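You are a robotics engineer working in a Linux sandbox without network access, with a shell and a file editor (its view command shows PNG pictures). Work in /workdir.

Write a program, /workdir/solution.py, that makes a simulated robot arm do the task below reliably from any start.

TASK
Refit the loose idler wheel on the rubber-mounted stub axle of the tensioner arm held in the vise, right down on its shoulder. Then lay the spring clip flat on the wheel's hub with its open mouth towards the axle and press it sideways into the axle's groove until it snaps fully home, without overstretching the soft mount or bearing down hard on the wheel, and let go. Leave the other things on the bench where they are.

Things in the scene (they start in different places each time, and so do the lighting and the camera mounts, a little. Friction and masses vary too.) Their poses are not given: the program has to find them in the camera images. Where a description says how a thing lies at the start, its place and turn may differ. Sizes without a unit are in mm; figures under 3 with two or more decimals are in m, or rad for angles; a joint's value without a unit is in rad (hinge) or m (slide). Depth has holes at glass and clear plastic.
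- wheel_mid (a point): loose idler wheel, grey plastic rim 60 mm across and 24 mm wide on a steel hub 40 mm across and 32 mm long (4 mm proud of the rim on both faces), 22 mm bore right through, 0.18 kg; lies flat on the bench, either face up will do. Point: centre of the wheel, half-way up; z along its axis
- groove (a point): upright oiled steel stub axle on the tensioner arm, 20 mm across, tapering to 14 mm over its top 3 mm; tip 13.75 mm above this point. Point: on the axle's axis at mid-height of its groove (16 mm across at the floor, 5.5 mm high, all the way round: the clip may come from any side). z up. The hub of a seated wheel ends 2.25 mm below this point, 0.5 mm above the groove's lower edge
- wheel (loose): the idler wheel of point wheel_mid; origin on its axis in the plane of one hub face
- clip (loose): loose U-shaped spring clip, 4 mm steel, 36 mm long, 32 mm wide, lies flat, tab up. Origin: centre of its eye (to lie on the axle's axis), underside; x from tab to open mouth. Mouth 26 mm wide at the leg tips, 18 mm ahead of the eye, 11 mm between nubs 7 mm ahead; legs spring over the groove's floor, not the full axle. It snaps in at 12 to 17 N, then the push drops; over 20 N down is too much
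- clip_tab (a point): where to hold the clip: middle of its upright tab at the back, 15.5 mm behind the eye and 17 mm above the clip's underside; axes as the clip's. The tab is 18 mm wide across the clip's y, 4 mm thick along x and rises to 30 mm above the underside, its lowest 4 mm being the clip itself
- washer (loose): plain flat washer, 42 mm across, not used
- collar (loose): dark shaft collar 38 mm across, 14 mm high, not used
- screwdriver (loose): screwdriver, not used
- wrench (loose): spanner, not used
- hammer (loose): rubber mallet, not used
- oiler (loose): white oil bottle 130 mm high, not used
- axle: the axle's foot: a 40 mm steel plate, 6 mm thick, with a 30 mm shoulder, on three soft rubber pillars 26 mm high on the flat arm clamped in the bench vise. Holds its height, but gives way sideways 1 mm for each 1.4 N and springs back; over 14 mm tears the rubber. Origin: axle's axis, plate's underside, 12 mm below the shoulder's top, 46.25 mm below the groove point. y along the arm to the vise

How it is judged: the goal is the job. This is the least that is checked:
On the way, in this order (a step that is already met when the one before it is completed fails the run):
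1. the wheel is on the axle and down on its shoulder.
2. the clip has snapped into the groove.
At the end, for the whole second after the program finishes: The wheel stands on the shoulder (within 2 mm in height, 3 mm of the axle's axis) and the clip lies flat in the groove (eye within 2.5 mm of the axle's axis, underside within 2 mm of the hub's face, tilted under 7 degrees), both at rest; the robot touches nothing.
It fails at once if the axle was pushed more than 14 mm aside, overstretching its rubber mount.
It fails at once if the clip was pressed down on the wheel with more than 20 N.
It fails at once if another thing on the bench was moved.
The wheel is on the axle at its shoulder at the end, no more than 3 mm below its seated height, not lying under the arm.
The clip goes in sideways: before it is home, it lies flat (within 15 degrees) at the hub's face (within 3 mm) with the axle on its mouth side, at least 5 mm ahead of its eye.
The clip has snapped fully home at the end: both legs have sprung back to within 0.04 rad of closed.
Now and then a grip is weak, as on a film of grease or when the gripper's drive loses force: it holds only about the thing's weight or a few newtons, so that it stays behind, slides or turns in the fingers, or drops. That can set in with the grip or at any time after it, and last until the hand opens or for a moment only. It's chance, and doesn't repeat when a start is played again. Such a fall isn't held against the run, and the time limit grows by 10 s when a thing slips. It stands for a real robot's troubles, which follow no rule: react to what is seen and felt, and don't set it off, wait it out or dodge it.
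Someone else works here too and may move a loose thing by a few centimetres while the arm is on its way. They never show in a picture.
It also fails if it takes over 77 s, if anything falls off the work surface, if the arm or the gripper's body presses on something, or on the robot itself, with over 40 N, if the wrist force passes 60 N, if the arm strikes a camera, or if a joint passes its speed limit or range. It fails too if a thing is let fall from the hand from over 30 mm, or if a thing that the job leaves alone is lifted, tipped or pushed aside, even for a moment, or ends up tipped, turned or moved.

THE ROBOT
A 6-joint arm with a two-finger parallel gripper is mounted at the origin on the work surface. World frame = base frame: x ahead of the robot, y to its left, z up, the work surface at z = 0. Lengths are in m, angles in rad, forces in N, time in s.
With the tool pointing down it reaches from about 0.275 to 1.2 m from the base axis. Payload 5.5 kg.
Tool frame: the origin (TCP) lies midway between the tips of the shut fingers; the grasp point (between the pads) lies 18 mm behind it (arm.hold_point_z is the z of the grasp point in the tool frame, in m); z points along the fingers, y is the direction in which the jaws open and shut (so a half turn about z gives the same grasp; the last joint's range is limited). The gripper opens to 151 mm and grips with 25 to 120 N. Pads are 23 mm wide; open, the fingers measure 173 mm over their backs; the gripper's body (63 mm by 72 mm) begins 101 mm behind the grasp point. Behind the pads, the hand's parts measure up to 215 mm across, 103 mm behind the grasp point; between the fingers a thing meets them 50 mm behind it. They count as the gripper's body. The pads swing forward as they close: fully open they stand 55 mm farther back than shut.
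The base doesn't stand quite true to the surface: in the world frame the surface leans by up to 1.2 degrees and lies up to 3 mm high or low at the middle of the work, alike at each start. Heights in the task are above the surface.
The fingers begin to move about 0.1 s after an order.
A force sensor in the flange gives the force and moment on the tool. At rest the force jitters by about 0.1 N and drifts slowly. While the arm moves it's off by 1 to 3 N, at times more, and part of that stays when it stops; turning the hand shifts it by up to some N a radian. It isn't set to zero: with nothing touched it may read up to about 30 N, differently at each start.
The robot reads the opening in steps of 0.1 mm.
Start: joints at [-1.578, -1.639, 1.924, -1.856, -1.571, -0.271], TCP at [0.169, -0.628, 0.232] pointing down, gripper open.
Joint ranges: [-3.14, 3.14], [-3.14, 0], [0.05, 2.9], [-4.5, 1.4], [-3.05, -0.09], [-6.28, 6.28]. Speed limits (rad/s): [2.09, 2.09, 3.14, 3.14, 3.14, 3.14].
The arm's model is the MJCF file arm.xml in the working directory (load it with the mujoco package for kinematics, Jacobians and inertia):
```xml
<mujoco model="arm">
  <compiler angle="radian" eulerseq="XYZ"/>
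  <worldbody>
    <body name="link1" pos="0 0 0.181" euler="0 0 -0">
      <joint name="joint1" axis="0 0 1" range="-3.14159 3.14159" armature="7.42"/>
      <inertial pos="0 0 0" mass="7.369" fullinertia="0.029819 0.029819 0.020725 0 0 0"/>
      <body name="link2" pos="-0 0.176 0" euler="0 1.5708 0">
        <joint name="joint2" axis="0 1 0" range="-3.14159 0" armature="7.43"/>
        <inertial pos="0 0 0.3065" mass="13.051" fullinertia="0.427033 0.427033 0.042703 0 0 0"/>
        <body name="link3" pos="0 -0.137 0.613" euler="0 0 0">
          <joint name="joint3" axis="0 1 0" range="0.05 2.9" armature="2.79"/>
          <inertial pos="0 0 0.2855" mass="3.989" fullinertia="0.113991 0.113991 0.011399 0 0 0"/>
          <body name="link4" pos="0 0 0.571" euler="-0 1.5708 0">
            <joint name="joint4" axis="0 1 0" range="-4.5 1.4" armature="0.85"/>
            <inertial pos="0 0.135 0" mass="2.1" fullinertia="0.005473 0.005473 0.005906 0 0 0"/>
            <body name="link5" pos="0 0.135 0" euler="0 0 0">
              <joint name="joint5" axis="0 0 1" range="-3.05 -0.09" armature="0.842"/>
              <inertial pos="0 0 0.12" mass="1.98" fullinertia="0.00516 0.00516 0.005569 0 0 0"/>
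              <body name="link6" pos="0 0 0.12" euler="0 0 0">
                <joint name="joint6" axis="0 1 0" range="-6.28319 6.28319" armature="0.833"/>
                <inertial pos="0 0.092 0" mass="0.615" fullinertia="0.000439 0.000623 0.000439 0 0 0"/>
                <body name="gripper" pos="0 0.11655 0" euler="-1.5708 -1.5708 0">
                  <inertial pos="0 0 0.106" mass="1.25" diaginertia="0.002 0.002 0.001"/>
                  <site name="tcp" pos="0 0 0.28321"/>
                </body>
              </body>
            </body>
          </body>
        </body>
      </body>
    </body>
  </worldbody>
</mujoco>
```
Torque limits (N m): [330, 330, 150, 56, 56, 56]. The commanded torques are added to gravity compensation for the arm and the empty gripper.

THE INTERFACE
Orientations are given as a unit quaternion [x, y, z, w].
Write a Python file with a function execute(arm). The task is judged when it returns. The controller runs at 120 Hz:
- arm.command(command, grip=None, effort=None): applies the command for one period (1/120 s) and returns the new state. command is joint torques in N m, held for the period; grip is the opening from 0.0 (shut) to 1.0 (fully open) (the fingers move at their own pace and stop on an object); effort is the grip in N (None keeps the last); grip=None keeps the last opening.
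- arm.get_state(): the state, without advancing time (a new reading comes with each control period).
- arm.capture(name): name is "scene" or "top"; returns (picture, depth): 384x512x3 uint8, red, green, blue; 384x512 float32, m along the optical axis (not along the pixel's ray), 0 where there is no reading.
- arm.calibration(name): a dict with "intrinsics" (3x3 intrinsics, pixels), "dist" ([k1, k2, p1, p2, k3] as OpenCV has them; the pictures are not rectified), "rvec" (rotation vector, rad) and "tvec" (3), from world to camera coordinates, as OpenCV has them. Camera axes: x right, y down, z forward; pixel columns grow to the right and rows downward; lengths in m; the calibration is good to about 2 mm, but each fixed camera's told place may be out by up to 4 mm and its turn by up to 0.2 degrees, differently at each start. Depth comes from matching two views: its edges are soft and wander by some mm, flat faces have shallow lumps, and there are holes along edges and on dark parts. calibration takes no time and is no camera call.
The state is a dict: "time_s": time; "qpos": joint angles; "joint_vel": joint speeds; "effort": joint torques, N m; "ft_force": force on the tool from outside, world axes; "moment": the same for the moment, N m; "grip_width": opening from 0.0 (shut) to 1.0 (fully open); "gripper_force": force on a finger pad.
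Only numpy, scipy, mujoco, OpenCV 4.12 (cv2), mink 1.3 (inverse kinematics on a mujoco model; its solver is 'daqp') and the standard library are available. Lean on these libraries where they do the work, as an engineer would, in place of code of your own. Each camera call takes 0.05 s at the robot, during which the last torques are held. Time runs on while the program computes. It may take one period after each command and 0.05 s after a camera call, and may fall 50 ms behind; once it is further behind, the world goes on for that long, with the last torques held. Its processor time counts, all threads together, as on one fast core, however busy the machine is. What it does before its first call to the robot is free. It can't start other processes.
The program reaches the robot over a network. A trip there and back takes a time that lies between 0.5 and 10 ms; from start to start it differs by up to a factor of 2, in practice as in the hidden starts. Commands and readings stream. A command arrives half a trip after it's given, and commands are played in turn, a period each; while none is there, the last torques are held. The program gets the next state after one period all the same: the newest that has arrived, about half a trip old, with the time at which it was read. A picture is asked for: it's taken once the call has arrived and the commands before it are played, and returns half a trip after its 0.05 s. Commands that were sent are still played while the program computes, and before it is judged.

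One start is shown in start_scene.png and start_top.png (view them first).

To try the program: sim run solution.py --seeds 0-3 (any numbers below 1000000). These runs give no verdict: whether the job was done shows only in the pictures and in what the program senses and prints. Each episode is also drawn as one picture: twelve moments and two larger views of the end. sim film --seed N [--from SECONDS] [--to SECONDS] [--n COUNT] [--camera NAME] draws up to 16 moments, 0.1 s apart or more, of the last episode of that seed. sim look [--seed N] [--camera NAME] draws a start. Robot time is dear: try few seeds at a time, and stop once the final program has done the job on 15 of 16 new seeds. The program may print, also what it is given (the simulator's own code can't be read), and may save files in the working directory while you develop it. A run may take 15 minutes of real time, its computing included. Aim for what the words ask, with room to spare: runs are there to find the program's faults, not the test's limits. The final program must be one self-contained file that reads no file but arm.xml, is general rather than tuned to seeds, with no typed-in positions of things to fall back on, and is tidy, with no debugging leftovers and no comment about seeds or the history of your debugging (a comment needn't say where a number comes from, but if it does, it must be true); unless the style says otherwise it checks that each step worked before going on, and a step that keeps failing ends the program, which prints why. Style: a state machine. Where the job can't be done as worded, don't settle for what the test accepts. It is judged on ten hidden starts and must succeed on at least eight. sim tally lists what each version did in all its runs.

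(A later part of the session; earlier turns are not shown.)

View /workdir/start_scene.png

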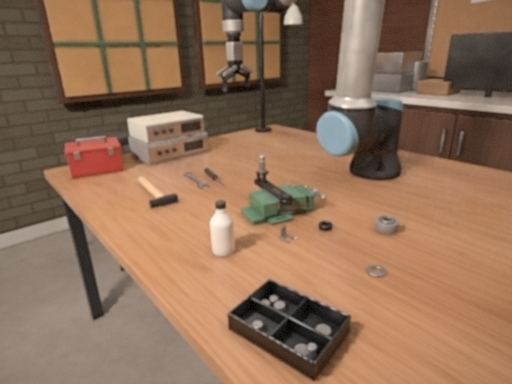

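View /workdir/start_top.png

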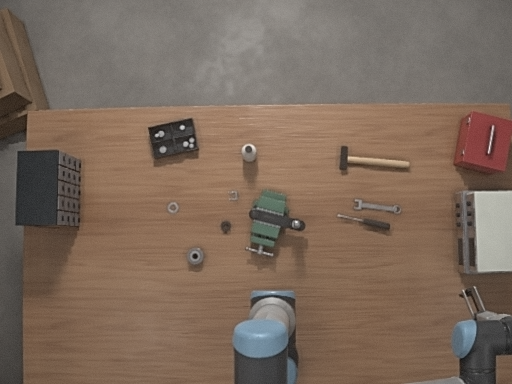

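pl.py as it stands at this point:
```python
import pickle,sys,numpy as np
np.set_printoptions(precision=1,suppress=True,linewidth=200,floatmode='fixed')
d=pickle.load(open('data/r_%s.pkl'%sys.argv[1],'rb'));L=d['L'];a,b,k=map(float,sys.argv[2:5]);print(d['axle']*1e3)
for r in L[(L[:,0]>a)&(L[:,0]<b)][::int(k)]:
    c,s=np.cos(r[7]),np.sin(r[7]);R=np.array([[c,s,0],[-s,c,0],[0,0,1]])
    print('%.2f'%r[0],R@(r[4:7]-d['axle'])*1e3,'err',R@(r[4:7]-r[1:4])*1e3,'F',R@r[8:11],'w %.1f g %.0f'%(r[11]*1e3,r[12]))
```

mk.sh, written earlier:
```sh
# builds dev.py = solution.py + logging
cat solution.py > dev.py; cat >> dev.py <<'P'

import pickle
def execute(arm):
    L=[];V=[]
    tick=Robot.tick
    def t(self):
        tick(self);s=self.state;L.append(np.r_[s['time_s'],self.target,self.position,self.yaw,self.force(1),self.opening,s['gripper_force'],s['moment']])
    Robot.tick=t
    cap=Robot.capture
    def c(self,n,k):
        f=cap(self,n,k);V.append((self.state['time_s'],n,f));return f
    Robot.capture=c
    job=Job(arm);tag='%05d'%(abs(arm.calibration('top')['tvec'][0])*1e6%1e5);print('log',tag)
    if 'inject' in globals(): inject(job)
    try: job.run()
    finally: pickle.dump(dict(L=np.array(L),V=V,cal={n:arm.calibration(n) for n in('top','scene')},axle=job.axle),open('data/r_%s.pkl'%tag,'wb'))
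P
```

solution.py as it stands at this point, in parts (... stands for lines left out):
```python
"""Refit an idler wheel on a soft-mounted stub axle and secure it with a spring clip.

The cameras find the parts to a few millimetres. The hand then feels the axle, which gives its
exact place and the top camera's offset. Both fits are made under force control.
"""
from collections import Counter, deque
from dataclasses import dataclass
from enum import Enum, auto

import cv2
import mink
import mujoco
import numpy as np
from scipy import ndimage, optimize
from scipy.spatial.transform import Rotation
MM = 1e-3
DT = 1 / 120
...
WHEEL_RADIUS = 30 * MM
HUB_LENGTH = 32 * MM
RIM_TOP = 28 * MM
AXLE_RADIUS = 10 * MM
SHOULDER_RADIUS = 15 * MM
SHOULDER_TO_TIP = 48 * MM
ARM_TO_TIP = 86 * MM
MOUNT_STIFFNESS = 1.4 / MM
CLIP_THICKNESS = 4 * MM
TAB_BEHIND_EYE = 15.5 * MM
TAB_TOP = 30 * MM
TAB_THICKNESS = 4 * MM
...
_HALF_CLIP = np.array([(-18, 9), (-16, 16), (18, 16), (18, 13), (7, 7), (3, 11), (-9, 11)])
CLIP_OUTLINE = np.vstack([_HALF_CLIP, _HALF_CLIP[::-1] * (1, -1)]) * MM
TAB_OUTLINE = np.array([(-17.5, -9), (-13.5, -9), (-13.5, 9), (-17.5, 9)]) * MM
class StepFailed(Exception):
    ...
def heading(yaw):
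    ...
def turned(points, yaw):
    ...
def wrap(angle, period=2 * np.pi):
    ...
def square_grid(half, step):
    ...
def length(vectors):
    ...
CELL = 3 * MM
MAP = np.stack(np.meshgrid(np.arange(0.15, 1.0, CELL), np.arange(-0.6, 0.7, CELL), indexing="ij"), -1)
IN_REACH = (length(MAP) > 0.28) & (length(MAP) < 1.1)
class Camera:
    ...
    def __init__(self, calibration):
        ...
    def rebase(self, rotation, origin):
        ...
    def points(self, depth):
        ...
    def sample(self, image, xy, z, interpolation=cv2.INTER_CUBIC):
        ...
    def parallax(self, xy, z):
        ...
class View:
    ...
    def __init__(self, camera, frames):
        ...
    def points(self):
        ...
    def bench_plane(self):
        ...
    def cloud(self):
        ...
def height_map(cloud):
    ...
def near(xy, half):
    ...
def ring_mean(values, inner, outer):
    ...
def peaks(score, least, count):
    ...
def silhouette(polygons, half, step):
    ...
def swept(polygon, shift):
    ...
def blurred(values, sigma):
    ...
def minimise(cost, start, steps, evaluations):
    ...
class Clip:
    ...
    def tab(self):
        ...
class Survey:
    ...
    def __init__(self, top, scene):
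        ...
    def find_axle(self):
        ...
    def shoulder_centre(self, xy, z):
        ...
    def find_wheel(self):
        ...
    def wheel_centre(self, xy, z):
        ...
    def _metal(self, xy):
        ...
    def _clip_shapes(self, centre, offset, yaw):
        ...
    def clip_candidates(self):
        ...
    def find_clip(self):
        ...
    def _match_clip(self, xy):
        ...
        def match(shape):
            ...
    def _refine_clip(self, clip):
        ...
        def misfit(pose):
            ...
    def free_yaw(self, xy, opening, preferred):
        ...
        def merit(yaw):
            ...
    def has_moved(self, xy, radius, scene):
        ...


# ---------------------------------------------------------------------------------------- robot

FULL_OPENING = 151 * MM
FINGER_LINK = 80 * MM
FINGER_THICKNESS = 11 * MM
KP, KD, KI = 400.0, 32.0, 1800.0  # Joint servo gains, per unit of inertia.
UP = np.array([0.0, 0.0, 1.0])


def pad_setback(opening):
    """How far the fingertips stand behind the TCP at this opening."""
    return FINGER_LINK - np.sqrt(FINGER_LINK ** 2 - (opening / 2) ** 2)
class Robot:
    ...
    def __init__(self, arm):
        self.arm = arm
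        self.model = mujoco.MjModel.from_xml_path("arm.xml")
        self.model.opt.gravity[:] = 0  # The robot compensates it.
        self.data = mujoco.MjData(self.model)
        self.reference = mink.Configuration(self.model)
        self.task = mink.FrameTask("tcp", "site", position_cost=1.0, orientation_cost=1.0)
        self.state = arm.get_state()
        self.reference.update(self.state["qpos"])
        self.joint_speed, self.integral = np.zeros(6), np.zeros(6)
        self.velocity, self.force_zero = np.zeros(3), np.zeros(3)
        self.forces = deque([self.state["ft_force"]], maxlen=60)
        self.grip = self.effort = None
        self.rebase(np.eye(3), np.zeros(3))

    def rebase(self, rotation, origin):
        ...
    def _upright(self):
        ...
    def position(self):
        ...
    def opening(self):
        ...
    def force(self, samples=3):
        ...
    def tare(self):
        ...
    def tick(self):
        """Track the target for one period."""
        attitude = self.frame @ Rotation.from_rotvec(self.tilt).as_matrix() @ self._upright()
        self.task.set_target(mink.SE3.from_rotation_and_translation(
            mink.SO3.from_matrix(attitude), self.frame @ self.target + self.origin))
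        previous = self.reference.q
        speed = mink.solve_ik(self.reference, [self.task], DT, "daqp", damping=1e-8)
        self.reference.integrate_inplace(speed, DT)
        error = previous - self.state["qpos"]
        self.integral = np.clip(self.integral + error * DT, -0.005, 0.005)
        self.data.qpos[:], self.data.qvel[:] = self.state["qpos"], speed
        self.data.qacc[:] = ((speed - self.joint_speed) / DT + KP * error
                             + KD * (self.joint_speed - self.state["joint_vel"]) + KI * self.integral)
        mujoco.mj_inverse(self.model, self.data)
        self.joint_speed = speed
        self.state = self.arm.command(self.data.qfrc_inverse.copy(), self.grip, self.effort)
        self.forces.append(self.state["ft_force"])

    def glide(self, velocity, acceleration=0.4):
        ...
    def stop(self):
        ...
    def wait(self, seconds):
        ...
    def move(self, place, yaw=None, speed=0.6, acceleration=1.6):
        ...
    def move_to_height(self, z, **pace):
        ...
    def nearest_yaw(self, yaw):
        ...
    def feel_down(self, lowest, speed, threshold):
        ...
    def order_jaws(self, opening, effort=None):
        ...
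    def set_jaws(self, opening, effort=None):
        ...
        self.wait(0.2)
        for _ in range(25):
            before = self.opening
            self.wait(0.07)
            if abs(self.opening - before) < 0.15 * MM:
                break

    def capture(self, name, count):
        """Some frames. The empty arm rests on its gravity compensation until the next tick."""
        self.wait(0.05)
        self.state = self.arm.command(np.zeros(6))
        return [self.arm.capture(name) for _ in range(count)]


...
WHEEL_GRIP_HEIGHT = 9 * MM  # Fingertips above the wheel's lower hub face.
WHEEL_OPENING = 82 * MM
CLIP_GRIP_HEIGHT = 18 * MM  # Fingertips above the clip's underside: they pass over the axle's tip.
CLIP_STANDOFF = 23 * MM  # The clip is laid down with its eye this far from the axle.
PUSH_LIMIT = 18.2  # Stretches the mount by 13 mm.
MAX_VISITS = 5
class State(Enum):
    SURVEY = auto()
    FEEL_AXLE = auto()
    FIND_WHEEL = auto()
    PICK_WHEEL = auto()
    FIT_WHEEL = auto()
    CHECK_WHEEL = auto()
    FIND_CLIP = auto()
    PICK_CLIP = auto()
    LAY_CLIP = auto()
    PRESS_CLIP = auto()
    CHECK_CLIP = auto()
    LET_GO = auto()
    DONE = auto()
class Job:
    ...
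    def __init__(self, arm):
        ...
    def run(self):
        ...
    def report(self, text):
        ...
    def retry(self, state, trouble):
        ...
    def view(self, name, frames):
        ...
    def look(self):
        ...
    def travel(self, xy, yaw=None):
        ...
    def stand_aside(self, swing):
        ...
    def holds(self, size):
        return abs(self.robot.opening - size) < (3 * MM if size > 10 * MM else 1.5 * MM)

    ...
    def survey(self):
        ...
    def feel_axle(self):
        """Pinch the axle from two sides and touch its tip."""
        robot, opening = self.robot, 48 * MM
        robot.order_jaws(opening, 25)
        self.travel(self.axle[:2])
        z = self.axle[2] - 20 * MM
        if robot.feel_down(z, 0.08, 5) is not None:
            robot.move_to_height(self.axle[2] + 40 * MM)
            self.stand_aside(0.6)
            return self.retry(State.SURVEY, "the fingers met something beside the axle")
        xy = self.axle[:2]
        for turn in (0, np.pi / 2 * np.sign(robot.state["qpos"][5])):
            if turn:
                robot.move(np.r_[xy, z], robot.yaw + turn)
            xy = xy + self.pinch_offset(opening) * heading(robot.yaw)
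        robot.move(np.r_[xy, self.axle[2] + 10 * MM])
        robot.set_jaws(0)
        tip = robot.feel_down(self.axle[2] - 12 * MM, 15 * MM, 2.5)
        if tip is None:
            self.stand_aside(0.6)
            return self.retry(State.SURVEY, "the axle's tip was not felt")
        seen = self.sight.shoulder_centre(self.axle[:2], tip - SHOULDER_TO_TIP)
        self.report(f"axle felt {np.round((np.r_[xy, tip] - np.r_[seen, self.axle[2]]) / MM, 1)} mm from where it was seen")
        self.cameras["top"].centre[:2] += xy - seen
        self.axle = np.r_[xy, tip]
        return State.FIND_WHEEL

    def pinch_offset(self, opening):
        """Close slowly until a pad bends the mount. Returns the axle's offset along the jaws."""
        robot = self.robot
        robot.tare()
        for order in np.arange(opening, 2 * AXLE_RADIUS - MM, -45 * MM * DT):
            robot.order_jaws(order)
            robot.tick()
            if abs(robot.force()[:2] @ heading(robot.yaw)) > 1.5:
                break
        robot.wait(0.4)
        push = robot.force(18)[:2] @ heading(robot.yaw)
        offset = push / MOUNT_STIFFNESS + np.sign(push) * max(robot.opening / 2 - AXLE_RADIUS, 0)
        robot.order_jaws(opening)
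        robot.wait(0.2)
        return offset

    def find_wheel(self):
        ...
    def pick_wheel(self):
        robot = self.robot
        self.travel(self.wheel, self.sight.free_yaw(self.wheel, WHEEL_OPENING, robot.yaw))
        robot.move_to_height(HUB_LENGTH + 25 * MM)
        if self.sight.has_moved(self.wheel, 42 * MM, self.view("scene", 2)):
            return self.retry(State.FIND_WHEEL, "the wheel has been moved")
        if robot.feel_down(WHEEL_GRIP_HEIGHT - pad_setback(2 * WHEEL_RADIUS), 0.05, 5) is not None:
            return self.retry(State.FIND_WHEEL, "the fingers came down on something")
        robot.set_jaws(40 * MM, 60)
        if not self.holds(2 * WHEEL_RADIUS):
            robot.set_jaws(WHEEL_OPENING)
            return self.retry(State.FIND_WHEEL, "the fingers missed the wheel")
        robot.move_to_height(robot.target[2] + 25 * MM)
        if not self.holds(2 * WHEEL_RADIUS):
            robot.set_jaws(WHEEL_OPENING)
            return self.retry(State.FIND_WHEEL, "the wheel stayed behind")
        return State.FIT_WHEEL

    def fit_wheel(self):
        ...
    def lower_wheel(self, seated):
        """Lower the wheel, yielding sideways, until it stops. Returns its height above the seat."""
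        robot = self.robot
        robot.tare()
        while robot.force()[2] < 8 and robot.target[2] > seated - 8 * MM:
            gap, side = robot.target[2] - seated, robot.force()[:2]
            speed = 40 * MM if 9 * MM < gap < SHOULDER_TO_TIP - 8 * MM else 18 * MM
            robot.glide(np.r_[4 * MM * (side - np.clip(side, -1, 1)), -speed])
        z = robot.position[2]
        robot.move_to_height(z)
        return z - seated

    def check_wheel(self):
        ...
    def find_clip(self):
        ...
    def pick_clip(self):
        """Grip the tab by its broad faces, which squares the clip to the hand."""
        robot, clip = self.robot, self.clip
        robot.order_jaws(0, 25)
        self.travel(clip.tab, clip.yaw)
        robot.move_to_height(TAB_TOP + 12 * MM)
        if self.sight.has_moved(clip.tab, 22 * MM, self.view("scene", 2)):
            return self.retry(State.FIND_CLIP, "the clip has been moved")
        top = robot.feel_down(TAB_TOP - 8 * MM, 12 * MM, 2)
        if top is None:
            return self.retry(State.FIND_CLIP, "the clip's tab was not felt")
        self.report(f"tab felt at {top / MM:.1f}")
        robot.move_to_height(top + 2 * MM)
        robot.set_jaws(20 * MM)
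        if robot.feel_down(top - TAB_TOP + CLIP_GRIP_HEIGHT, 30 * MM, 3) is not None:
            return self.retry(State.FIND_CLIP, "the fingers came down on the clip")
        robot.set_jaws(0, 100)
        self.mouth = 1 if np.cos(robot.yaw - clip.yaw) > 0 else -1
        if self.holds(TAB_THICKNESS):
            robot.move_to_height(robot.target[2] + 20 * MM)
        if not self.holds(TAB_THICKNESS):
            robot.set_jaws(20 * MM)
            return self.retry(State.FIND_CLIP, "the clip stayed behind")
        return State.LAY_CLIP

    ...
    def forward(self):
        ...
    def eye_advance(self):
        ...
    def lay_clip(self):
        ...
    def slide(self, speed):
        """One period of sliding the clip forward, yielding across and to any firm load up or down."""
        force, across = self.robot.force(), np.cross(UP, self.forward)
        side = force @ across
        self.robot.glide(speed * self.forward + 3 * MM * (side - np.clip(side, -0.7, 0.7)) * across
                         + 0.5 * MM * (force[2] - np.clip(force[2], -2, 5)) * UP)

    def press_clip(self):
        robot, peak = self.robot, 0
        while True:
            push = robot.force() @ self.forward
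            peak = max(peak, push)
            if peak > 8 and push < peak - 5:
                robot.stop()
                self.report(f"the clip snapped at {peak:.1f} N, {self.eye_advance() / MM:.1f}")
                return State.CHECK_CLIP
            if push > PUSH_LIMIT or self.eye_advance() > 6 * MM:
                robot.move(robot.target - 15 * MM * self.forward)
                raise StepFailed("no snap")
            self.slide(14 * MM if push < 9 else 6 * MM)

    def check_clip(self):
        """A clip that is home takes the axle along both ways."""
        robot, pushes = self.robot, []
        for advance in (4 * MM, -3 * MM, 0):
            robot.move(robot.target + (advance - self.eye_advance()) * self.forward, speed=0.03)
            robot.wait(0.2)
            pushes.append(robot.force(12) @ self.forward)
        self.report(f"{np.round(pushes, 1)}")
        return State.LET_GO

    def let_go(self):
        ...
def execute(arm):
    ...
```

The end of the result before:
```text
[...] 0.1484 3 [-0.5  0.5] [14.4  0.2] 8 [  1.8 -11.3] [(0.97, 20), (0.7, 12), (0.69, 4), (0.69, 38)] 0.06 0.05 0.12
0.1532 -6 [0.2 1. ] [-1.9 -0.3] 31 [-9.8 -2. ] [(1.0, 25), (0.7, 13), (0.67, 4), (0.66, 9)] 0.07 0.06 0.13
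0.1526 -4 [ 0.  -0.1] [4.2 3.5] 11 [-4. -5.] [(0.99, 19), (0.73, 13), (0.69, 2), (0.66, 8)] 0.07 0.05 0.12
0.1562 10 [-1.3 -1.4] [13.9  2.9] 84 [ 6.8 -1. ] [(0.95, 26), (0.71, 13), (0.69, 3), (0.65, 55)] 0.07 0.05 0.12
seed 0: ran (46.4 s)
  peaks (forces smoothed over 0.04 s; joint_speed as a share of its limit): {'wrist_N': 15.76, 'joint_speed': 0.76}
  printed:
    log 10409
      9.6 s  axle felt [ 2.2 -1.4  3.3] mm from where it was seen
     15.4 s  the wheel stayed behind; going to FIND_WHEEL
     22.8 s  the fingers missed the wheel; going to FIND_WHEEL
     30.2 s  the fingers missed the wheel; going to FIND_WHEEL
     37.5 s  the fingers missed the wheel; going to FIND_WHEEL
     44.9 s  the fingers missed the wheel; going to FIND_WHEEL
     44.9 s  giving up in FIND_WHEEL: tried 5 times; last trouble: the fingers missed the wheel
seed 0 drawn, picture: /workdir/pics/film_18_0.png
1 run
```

```bash
cd /workdir; python pl.py 10409 3 17 14;python pl.py 10409 21 23 10
```

View /workdir/pics/film_18_0.png

```text
[481.7 -48.9 154.8]
3.01 [ 2.0 -1.5 18.3] err [ 0.1 -0.0 -0.1] F [ 0.5 -0.1  0.5] w 47.9 g 0
3.12 [ 1.9 -1.5  9.0] err [ 0.0 -0.0 -0.1] F [-0.3 -0.3  0.1] w 47.9 g 0
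3.24 [ 1.9 -1.5 -0.3] err [ 0.0 -0.0 -0.0] F [-0.2 -0.2  0.6] w 47.9 g 0
3.36 [ 1.9 -1.4 -9.5] err [-0.0  0.0  0.1] F [0.2 0.2 0.4] w 47.9 g 0
3.48 [  1.9  -1.5 -17.9] err [ 0.0 -0.0 -0.1] F [-0.1 -0.5  0.0] w 47.9 g 0
3.59 [  1.8  -1.4 -22.4] err [-0.1  0.0 -0.0] F [-0.2 -0.5 -0.2] w 47.9 g 0
3.71 [  1.9  -1.5 -23.3] err [-0.0  0.0  0.0] F [-0.0 -0.2 -0.0] w 47.9 g 0
3.83 [  1.9  -1.4 -23.2] err [0.0 0.0 0.0] F [-0.1 -0.3  0.3] w 47.9 g 0
3.94 [  1.9  -1.5 -23.2] err [-0.0  0.0  0.0] F [-0.1 -0.1 -0.2] w 47.9 g 0
4.06 [  1.9  -1.4 -23.2] err [-0.0  0.0  0.1] F [-0.0 -0.2  0.3] w 44.4 g 0
4.17 [  1.9  -1.5 -23.3] err [ 0.0  0.0 -0.0] F [ 0.0 -0.3  0.0] w 39.0 g 0
4.29 [  1.9  -1.5 -23.3] err [ 0.0 -0.0 -0.0] F [ 0.0 -0.2 -0.1] w 33.8 g 0
4.41 [  1.9  -1.5 -23.3] err [ 0.0 -0.0 -0.0] F [-0.2 -0.2 -0.1] w 28.6 g 0
4.53 [  1.7  -1.5 -23.2] err [-0.2  0.0  0.1] F [-1.7 -0.3  0.8] w 23.4 g 1
4.64 [  0.9  -1.4 -22.9] err [-0.9  0.1  0.4] F [-2.6 -0.0  0.2] w 19.3 g 8
4.76 [  1.1  -1.4 -22.9] err [-0.8  0.1  0.4] F [-2.6 -0.0  1.3] w 19.3 g 8
4.88 [  1.3  -1.3 -22.9] err [-0.6  0.2  0.4] F [-2.7 -0.2  2.5] w 19.3 g 8
4.99 [  1.4  -1.3 -22.9] err [-0.5  0.2  0.4] F [-3.0 -0.3  3.9] w 19.3 g 8
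5.11 [  2.8  -1.6 -23.8] err [ 0.9 -0.1 -0.5] F [ 0.4 -0.1 -0.0] w 33.7 g 0
5.22 [  3.1  -1.7 -23.9] err [ 1.2 -0.2 -0.7] F [-0.3  0.2  0.3] w 47.8 g 0
5.34 [  2.4  -1.8 -23.6] err [ 0.7 -0.2 -0.4] F [ 0.5 -0.3  0.4] w 47.9 g 0
5.46 [  1.5  -1.9 -23.4] err [ 0.3 -0.1 -0.2] F [ 2.0 -1.0  0.1] w 47.9 g 0
5.58 [  0.7  -1.9 -23.3] err [ 0.1  0.0 -0.0] F [ 2.6 -2.4  0.7] w 47.9 g 0
5.69 [ -0.2  -1.8 -23.3] err [-0.0  0.0  0.0] F [ 3.3 -3.7  0.8] w 47.9 g 0
5.81 [ -0.9  -1.4 -23.3] err [-0.0  0.0  0.0] F [ 4.0 -5.2  0.3] w 47.9 g 0
5.92 [ -1.2  -0.9 -23.3] err [0.0 0.0 0.0] F [ 3.9 -6.9  0.7] w 47.9 g 0
6.04 [ -1.4  -0.4 -23.3] err [-0.0 -0.0 -0.0] F [ 4.2 -8.5  0.4] w 47.9 g 0
6.16 [ -1.5  -0.1 -23.2] err [-0.0  0.0  0.0] F [ 3.3 -9.8  0.1] w 47.9 g 0
6.28 [ -1.5  -0.0 -23.3] err [-0.0 -0.0 -0.0] F [  3.3 -10.0  -0.3] w 47.9 g 0
6.39 [ -1.5  -0.0 -23.3] err [-0.1 -0.0 -0.0] F [ 3.4 -9.9  0.0] w 47.9 g 0
6.51 [ -1.4  -0.0 -23.3] err [ 0.0 -0.0  0.0] F [  3.3 -10.2  -0.1] w 47.9 g 0
6.62 [ -1.4   0.0 -23.2] err [0.1 0.0 0.0] F [-0.1 -0.2  0.0] w 47.9 g 0
6.74 [ -1.5  -0.0 -23.3] err [ 0.0 -0.0  0.0] F [-0.1  0.1 -0.1] w 44.4 g 0
6.86 [ -1.5   0.0 -23.2] err [-0.0  0.0  0.0] F [-0.2 -0.1  0.0] w 39.0 g 0
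6.97 [ -1.5   0.0 -23.3] err [0.0 0.0 0.0] F [-0.2 -0.1 -0.1] w 33.8 g 0
7.09 [ -1.4   0.0 -23.3] err [0.0 0.0 0.0] F [-0.2 -0.3 -0.2] w 28.6 g 0
7.21 [ -1.5  -0.0 -23.3] err [ 0.0 -0.0 -0.0] F [ 1.5 -0.5  0.4] w 23.4 g 0
7.33 [ -0.8   0.1 -23.0] err [0.6 0.1 0.3] F [ 1.9  0.1 -0.9] w 19.3 g 8
7.44 [ -0.9   0.0 -23.0] err [0.6 0.0 0.2] F [ 1.7 -0.3  0.9] w 19.3 g 8
7.56 [ -1.0   0.1 -23.0] err [0.5 0.1 0.2] F [2.2 0.2 1.3] w 19.3 g 8
7.67 [ -1.1   0.1 -23.0] err [0.3 0.1 0.2] F [ 2.2 -0.1  2.3] w 19.3 g 8
7.79 [ -2.1  -0.1 -23.6] err [-0.6 -0.1 -0.3] F [-0.1  0.4 -0.0] w 33.7 g 0
7.91 [ -2.0  -0.1 -17.0] err [-0.9 -0.1 -0.8] F [-0.9  0.3 -2.2] w 47.8 g 0
8.03 [-0.6  0.1  2.0] err [-0.3  0.1  0.1] F [0.1 0.1 1.9] w 47.9 g 0
8.14 [-0.2 -0.1  6.9] err [-0.2 -0.1  0.2] F [-0.1 -0.0 -0.3] w 47.9 g 0
8.26 [-0.1 -0.1  6.6] err [-0.1 -0.1 -0.1] F [ 0.2  0.3 -0.3] w 44.3 g 0
8.38 [-0.0 -0.0  6.7] err [-0.0 -0.0 -0.1] F [ 0.3  0.2 -0.5] w 25.7 g 0
8.49 [ 0.0 -0.0  6.7] err [ 0.0 -0.0 -0.0] F [ 0.3  0.2 -0.3] w 7.0 g 0
8.61 [ 0.0 -0.0  6.7] err [ 0.0 -0.0 -0.0] F [ 0.2 -0.1 -0.1] w 0.0 g 0
8.72 [-0.0 -0.0  6.7] err [-0.0 -0.0 -0.0] F [ 0.1  0.2 -0.1] w 0.0 g 0
8.84 [0.0 0.0 6.7] err [0.0 0.0 0.0] F [ 0.1  0.1 -0.1] w -0.0 g 0
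8.96 [-0.0  0.0  5.5] err [-0.0  0.0  0.0] F [ 0.5 -0.4  0.2] w 0.0 g 0
9.07 [-0.1 -0.0  3.7] err [-0.1 -0.0 -0.1] F [ 0.3 -0.4  0.6] w 0.0 g 0
9.19 [0.0 0.0 2.0] err [0.0 0.0 0.0] F [ 0.3 -0.1  0.8] w -0.0 g 0
9.31 [ 0.0 -0.0  0.2] err [ 0.0 -0.0 -0.0] F [ 0.3 -0.4  0.3] w 0.0 g 0
9.43 [0.1 0.2 0.2] err [0.1 0.2 0.2] F [-0.3  0.1  0.3] w 0.0 g 0
9.54 [-0.1 -0.0  0.1] err [-0.1 -0.0 -0.1] F [0.1 0.2 0.2] w 0.0 g 0
9.66 [-0.1 -0.1  5.3] err [-0.1 -0.1 -0.5] F [ 0.6  0.0 -2.7] w 0.6 g 0
9.78 [ 0.1  0.1 26.5] err [0.1 0.1 0.0] F [0.2 0.2 1.3] w 18.3 g 0
9.89 [ 0.0  0.0 40.1] err [0.0 0.0 0.6] F [ 0.2 -0.7  2.5] w 37.0 g 0
10.01 [-0.1 -0.1 39.9] err [-0.1 -0.1 -0.1] F [ 0.3 -0.4  0.0] w 55.7 g 0
10.12 [-0.0 -0.1 39.9] err [-0.0 -0.1 -0.1] F [-0.1 -0.3  0.0] w 74.4 g 0
10.41 [ 0.0  0.1 40.1] err [0.0 0.1 0.1] F [ 0.3 -0.4  0.3] w 82.0 g 0
10.63 [-1.7  0.4 39.9] err [ 0.1 -0.0 -0.1] F [2.3 0.1 0.4] w 82.0 g 0
10.75 [-12.6   3.2  40.0] err [ 0.3 -0.1 -0.0] F [ 2.9 -1.1  0.8] w 82.0 g 0
10.87 [-37.8   9.6  40.0] err [ 0.3 -0.1 -0.0] F [ 3.1 -1.6  0.1] w 82.0 g 0
10.98 [-78.5  19.9  40.0] err [ 0.2 -0.2 -0.0] F [ 2.8 -0.4  0.2] w 82.0 g 0
11.10 [-132.7   33.7   40.0] err [ 0.1 -0.2  0.0] F [ 3.0 -0.9 -0.5] w 82.0 g 0
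11.22 [-196.2   49.9   40.0] err [-0.1 -0.2 -0.0] F [-0.2 -1.3 -1.7] w 82.0 g 0
11.33 [-263.6   67.1   40.0] err [-0.2 -0.2 -0.0] F [-0.0 -1.0  0.1] w 82.0 g 0
11.45 [-328.7   83.8   39.9] err [-0.3 -0.1 -0.1] F [ 0.1  0.0 -1.3] w 82.0 g 0
11.57 [-386.0   98.5   39.9] err [-0.4 -0.0 -0.1] F [-1.8 -0.2 -0.0] w 82.0 g 0
11.68 [-430.7  110.1   40.0] err [-0.4  0.1 -0.0] F [-0.8  0.3  1.3] w 82.0 g 0
11.80 [-460.3  117.7   40.0] err [-0.3  0.1 -0.0] F [-1.9  0.5  0.5] w 82.0 g 0
11.92 [-475.0  121.4   40.0] err [-0.2  0.1  0.0] F [-1.2  0.8  0.5] w 82.0 g 0
12.03 [-478.6  122.3   40.0] err [-0.1 -0.0  0.0] F [ 0.2 -0.2 -0.2] w 82.0 g 0
12.15 [-478.5  122.3   38.4] err [0.1 0.0 0.3] F [0.5 0.5 2.5] w 82.0 g 0
12.27 [-478.5  122.2   21.0] err [ 0.1 -0.1  0.4] F [-0.5 -0.3  2.8] w 82.0 g 0
12.38 [-478.5  122.1  -15.2] err [ 0.1 -0.2  0.1] F [-0.5 -0.3  1.1] w 82.0 g 0
12.50 [-478.5  122.1  -57.1] err [ 0.1 -0.2 -0.3] F [-0.8  0.2 -1.2] w 82.0 g 0
12.62 [-478.5  122.2  -87.6] err [ 0.0 -0.1 -0.5] F [-0.2 -0.2 -1.9] w 82.0 g 0
12.73 [-478.6  122.5  -97.7] err [-0.0  0.2 -0.2] F [-0.0 -0.3 -1.0] w 82.0 g 0
12.96 [-478.6  122.4  -97.3] err [-0.1  0.1  0.5] F [0.1 0.4 1.2] w 82.0 g 0
13.07 [-478.6  122.4  -97.6] err [-0.0  0.1  0.1] F [0.1 0.2 0.4] w 82.0 g 0
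13.19 [-478.5  122.4  -98.4] err [0.0 0.1 0.1] F [-0.2  0.2  0.9] w 82.0 g 0
13.31 [-478.5  122.2 -103.7] err [ 0.0 -0.1 -0.1] F [-0.1 -0.4 -0.2] w 82.0 g 0
13.43 [-478.6  122.3 -109.4] err [-0.0 -0.0 -0.0] F [-0.6 -0.3  0.2] w 82.0 g 0
13.54 [-478.6  122.3 -115.3] err [ 0.0 -0.0 -0.0] F [-0.6 -0.2 -0.2] w 82.0 g 0
13.66 [-478.6  122.3 -121.1] err [0.0 0.0 0.0] F [ 0.2 -0.0  0.1] w 82.0 g 0
13.78 [-478.6  122.3 -126.9] err [ 0.0 -0.0 -0.0] F [-0.2 -0.3  0.4] w 82.0 g 0
13.89 [-478.6  122.3 -132.8] err [ 0.0 -0.0 -0.0] F [-0.4 -0.2  0.2] w 82.0 g 0
14.01 [-478.6  122.3 -138.6] err [-0.0  0.0  0.0] F [-0.1 -0.2  0.2] w 82.0 g 0
14.12 [-478.6  122.3 -144.4] err [-0.0  0.0  0.1] F [-0.4 -0.4 -0.0] w 82.0 g 0
14.24 [-478.5  122.3 -149.8] err [ 0.0 -0.0 -0.1] F [-0.1 -0.6 -0.6] w 82.0 g 0
14.36 [-478.6  122.3 -151.7] err [-0.0  0.0 -0.1] F [-0.0 -0.4  0.4] w 82.0 g 0
14.47 [-478.6  122.4 -151.6] err [-0.0  0.1  0.0] F [ 0.3 -0.3 -0.3] w 78.2 g 0
14.59 [-478.6  122.4 -151.4] err [-0.1  0.1  0.2] F [ 5.0 -4.0 19.3] w 59.9 g 17
14.71 [-478.6  123.1 -150.7] err [-0.1  0.8  0.9] F [ 0.4 -2.2  8.7] w 57.7 g 65
14.82 [-478.5  122.4 -148.7] err [ 0.0  0.1 -0.2] F [-0.3 -0.6 -5.2] w 56.2 g 64
14.94 [-478.5  121.5 -133.3] err [ 0.1 -0.8 -0.8] F [ 0.1 -1.0 -0.5] w 56.2 g 64
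15.06 [-478.5  121.7 -126.9] err [ 0.1 -0.6 -0.3] F [-0.5 -0.2 -2.1] w 56.8 g 47
15.18 [-478.5  122.0 -127.0] err [ 0.1 -0.3 -0.4] F [-0.2 -0.7 -0.7] w 59.5 g 0
15.29 [-478.6  122.5 -126.6] err [-0.0  0.2  0.0] F [-0.2 -0.5 -0.2] w 77.8 g 0
15.41 [-478.6  122.5 -126.4] err [-0.1  0.2  0.2] F [ 0.1 -0.3 -0.4] w 82.0 g 0
15.53 [-478.6  122.4 -125.4] err [-0.0  0.1 -0.1] F [ 0.1 -0.4 -3.0] w 82.0 g 0
15.64 [-478.6  122.4 -110.7] err [ 0.0  0.1 -0.4] F [ 0.7  0.7 -4.0] w 82.0 g 0
15.76 [-478.6  122.4  -75.7] err [-0.1  0.1 -0.1] F [ 0.2  0.9 -2.7] w 82.0 g 0
15.88 [-478.6  122.4  -29.8] err [-0.1  0.1  0.3] F [ 0.1  0.4 -0.1] w 82.0 g 0
15.99 [-478.5  122.3   11.5] err [0.0 0.0 0.5] F [-0.2 -1.0  2.3] w 82.0 g 0
16.11 [-478.5  122.2   35.2] err [ 0.0 -0.1  0.4] F [ 0.1 -0.3  2.6] w 82.0 g 0
16.23 [-478.5  122.1   40.0] err [ 0.0 -0.2  0.0] F [ 0.0  0.0 -0.6] w 82.0 g 0
16.34 [-477.2  121.8   39.7] err [-0.1 -0.1 -0.3] F [-1.1 -0.1 -0.4] w 82.0 g 0
16.46 [-467.2  119.3   39.9] err [-0.3  0.0 -0.1] F [-2.1 -0.2 -0.2] w 82.0 g 0
16.57 [-443.1  113.2   39.9] err [-0.3  0.0 -0.1] F [-2.6 -0.0 -0.6] w 82.0 g 0
16.69 [-403.5  103.1   40.0] err [-0.3  0.0  0.0] F [-3.6 -0.7 -0.1] w 82.0 g 0
16.81 [-350.3   89.3   39.9] err [-0.3 -0.1 -0.1] F [-2.1  0.5  0.4] w 82.0 g 0
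16.93 [-287.3   73.2   39.9] err [-0.2 -0.2 -0.1] F [-0.6  0.6 -1.0] w 82.0 g 0
[481.7 -48.9 154.8]
21.01 [-479.5  121.0 -106.5] err [-0.0 -0.0 -0.0] F [-0.6 -0.4  0.2] w 82.0 g 0
21.09 [-479.5  121.0 -110.7] err [-0.0 -0.0 -0.0] F [0.1 0.2 0.3] w 82.0 g 0
21.18 [-479.5  121.0 -114.8] err [-0.0 -0.0 -0.0] F [-0.3 -0.5  0.5] w 82.0 g 0
21.26 [-479.5  121.0 -119.0] err [ 0.0  0.0 -0.0] F [0.0 0.2 0.3] w 82.0 g 0
21.34 [-479.5  121.0 -123.2] err [-0.0 -0.0 -0.0] F [0.1 0.1 0.4] w 82.0 g 0
21.43 [-479.5  121.0 -127.3] err [-0.0 -0.0  0.0] F [-0.7  0.2 -0.0] w 82.0 g 0
21.51 [-479.4  121.0 -131.5] err [ 0.0 -0.0 -0.0] F [-0.6 -0.2  0.1] w 82.0 g 0
21.59 [-479.4  121.0 -135.7] err [ 0.0 -0.0 -0.0] F [-0.2 -0.3  0.0] w 82.0 g 0
21.68 [-479.4  121.0 -139.8] err [0.0 0.0 0.0] F [-0.3 -0.5 -0.2] w 82.0 g 0
21.76 [-479.5  121.0 -144.0] err [ 0.0 -0.0 -0.0] F [-0.8  0.1  0.7] w 82.0 g 0
21.84 [-479.5  120.9 -148.2] err [-0.0 -0.1 -0.1] F [-0.6 -0.0  0.1] w 82.0 g 0
21.93 [-479.4  121.0 -151.0] err [ 0.0 -0.0 -0.1] F [-0.2 -0.0  0.2] w 82.0 g 0
22.01 [-479.5  121.1 -151.6] err [-0.0  0.1  0.0] F [-0.6 -0.2  1.1] w 82.0 g 0
22.09 [-479.5  121.1 -151.5] err [0.0 0.1 0.1] F [-0.4 -0.5  0.4] w 81.4 g 0
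22.18 [-479.4  121.1 -151.5] err [0.0 0.1 0.1] F [-0.3 -0.4  0.2] w 69.1 g 0
22.26 [-479.6  121.5 -151.1] err [-0.2  0.5  0.5] F [ 2.1 -8.1 26.6] w 56.6 g 55
22.34 [-479.6  121.6 -150.9] err [-0.1  0.6  0.7] F [ 0.5 -2.6 11.1] w 56.3 g 66
22.43 [-479.6  121.7 -150.9] err [-0.1  0.7  0.7] F [ 0.1 -1.2  8.9] w 56.3 g 65
22.51 [-479.5  121.4 -151.2] err [-0.1  0.4  0.4] F [-0.5 -0.2  0.1] w 58.9 g 0
22.59 [-479.4  120.5 -152.2] err [ 0.1 -0.5 -0.6] F [-0.2 -0.5  0.4] w 72.0 g 0
22.68 [-479.3  120.4 -152.3] err [ 0.1 -0.6 -0.7] F [ 0.1 -0.3 -0.1] w 81.8 g 0
22.76 [-479.4  120.6 -152.1] err [ 0.1 -0.4 -0.5] F [-0.2 -0.2  0.2] w 82.0 g 0
22.84 [-479.4  120.7 -151.5] err [ 0.1 -0.3 -0.5] F [-0.1  0.3 -1.7] w 82.0 g 0
22.93 [-479.5  120.8 -145.2] err [ 0.0 -0.2 -0.6] F [-0.7 -0.3 -2.8] w 82.0 g 0
```

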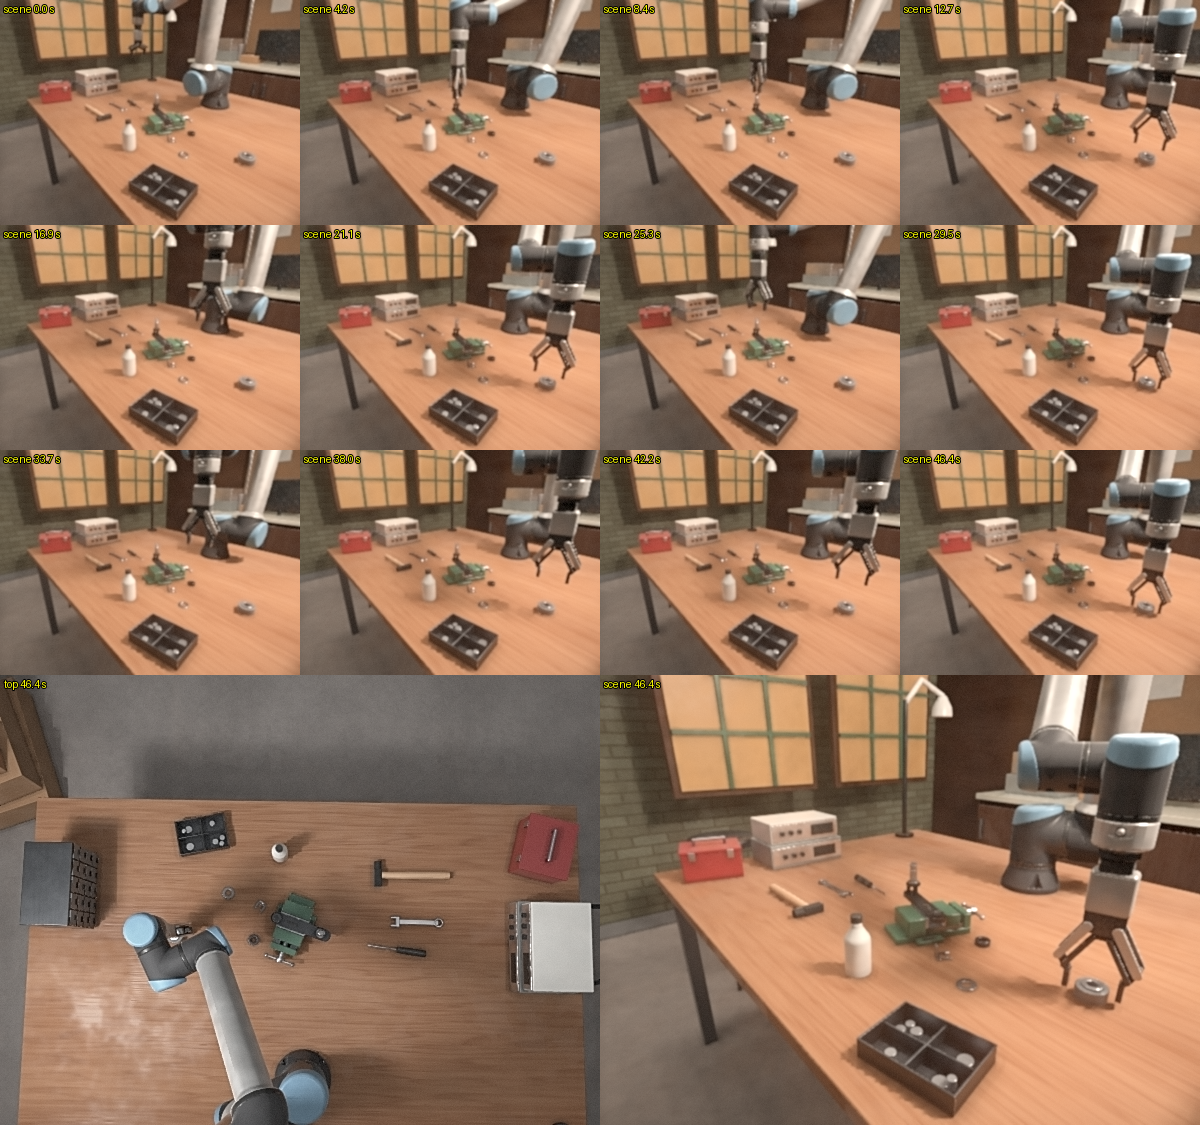

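```bash
cd /workdir; cat > ed.py <<'E'
def edit(*pairs,f='solution.py'):
    s=open(f).read()
    for a,b in zip(pairs[::2],pairs[1::2]):
        if isinstance(a,tuple):
            i=s.index(a[0]);j=s.index(a[1],i);s=s[:i]+b+s[j:]
        else:
            assert s.count(a)>=1,a; s=s.replace(a,b)
    open(f,'w').write(s)
E
python - <<'E'
from ed import edit
edit('KP, KD, KI =','FINGER_FLEX = 0.06 * MM  # The opening reads this much too small for each newton of grip.\nKP, KD, KI =',
'''        return abs(self.robot.opening - size) < (3 * MM if size > 10 * MM else 1.5 * MM)
''','''        squeeze = self.robot.state["gripper_force"]
        return squeeze > 0.3 and abs(self.robot.opening + FINGER_FLEX * squeeze - size) < 3 * MM
''',
'''        self.grip = self.effort = None
''','''        self.grip = self.effort = None
        self.is_braced, self.side_load = False, np.zeros(3)
''',
'''        self.state = self.arm.command(self.data.qfrc_inverse.copy(), self.grip, self.effort)
        self.forces.append(self.state["ft_force"])
''','''        self.side_load += 0.6 * (self.force(1) * (1, 1, 0) * self.is_braced - self.side_load)
        jacobian = np.zeros((3, 6))
        mujoco.mj_jacSite(self.model, self.data, jacobian, None, self.data.site("tcp").id)
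        torque = self.data.qfrc_inverse - jacobian.T @ self.frame @ self.side_load
        self.state = self.arm.command(torque, self.grip, self.effort)
        self.forces.append(self.state["ft_force"])

    @contextmanager
    def braced(self):
        """Cancel the side load felt since the last tare, so that the hand does not give way to it."""
        self.is_braced = True
        try:
            yield
        finally:
            self.is_braced = False
''','from dataclasses','from contextlib import contextmanager\nfrom dataclasses',
'''            xy = xy + self.pinch_offset(opening) * heading(robot.yaw)
''','''            robot.tare()
            with robot.braced():
                xy = xy + self.pinch_offset(opening) * heading(robot.yaw)
''','''        robot = self.robot
        robot.tare()
        for order''','''        robot = self.robot
        for order''',
'''        robot.set_jaws(40 * MM, 60)
''','''        robot.close_on(2 * WHEEL_RADIUS, 45)
''','robot.set_jaws(0, 100)','robot.close_on(TAB_THICKNESS, 100)',
'''    def capture(self''','''    def close_on(self, size, effort):
        """Close gently on a thing of this size, then grip it."""
        for opening in np.arange(size + 12 * MM, size - 3 * MM, -40 * MM * DT):
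            self.order_jaws(min(opening, self.opening), effort)
            self.tick()
        self.set_jaws(max(size - 20 * MM, 0), effort)

    def capture(self''',
'''        self.robot.glide(speed * self.forward + 3 * MM * (side - np.clip(side, -0.7, 0.7)) * across
                         + 0.5''','''        with self.robot.braced():
            self.robot.glide(speed * self.forward + 3 * MM * (side - np.clip(side, -0.7, 0.7)) * across
                         + 0.5''','''                robot.stop()
                self.report(f"the clip sn''','''                for _ in range(30):
                    self.slide(0)
                self.report(f"the clip sn''','''            robot.move(robot.target + (advance - self.eye_advance()) * self.forward, speed=0.03)
            robot.wait(0.2)
''','''            with robot.braced():
                robot.move(robot.target + (advance - self.eye_advance()) * self.forward, speed=0.03)
                robot.wait(0.2)
''','push = robot.force() @ self.forward','push = -robot.force() @ self.forward','pushes.append(robot','pushes.append(-robot')
E
sh mk.sh; sim run dev.py --seeds 0
```

```text
seed 0: ran (40.14 s, 0.07 s of it while the program computed)
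  peaks (forces smoothed over 0.04 s; joint_speed as a share of its limit): {'wrist_N': 15.18, 'joint_speed': 0.76}
  printed:
    log 10409
      9.6 s  axle felt [ 2.7 -1.7  3.3] mm from where it was seen
     23.2 s  hub felt -0.1 mm above its seated height
     27.6 s  tab felt at 29.7
     33.8 s  clip laid 0.1
     36.4 s  the clip snapped at 14.2 N, 1.5
     37.9 s  [ 4.8 -3.5  0.4]
     38.6 s  done: the wheel is seated and the clip is home
seed 0 drawn, picture: /workdir/pics/film_19_0.png
1 run
```

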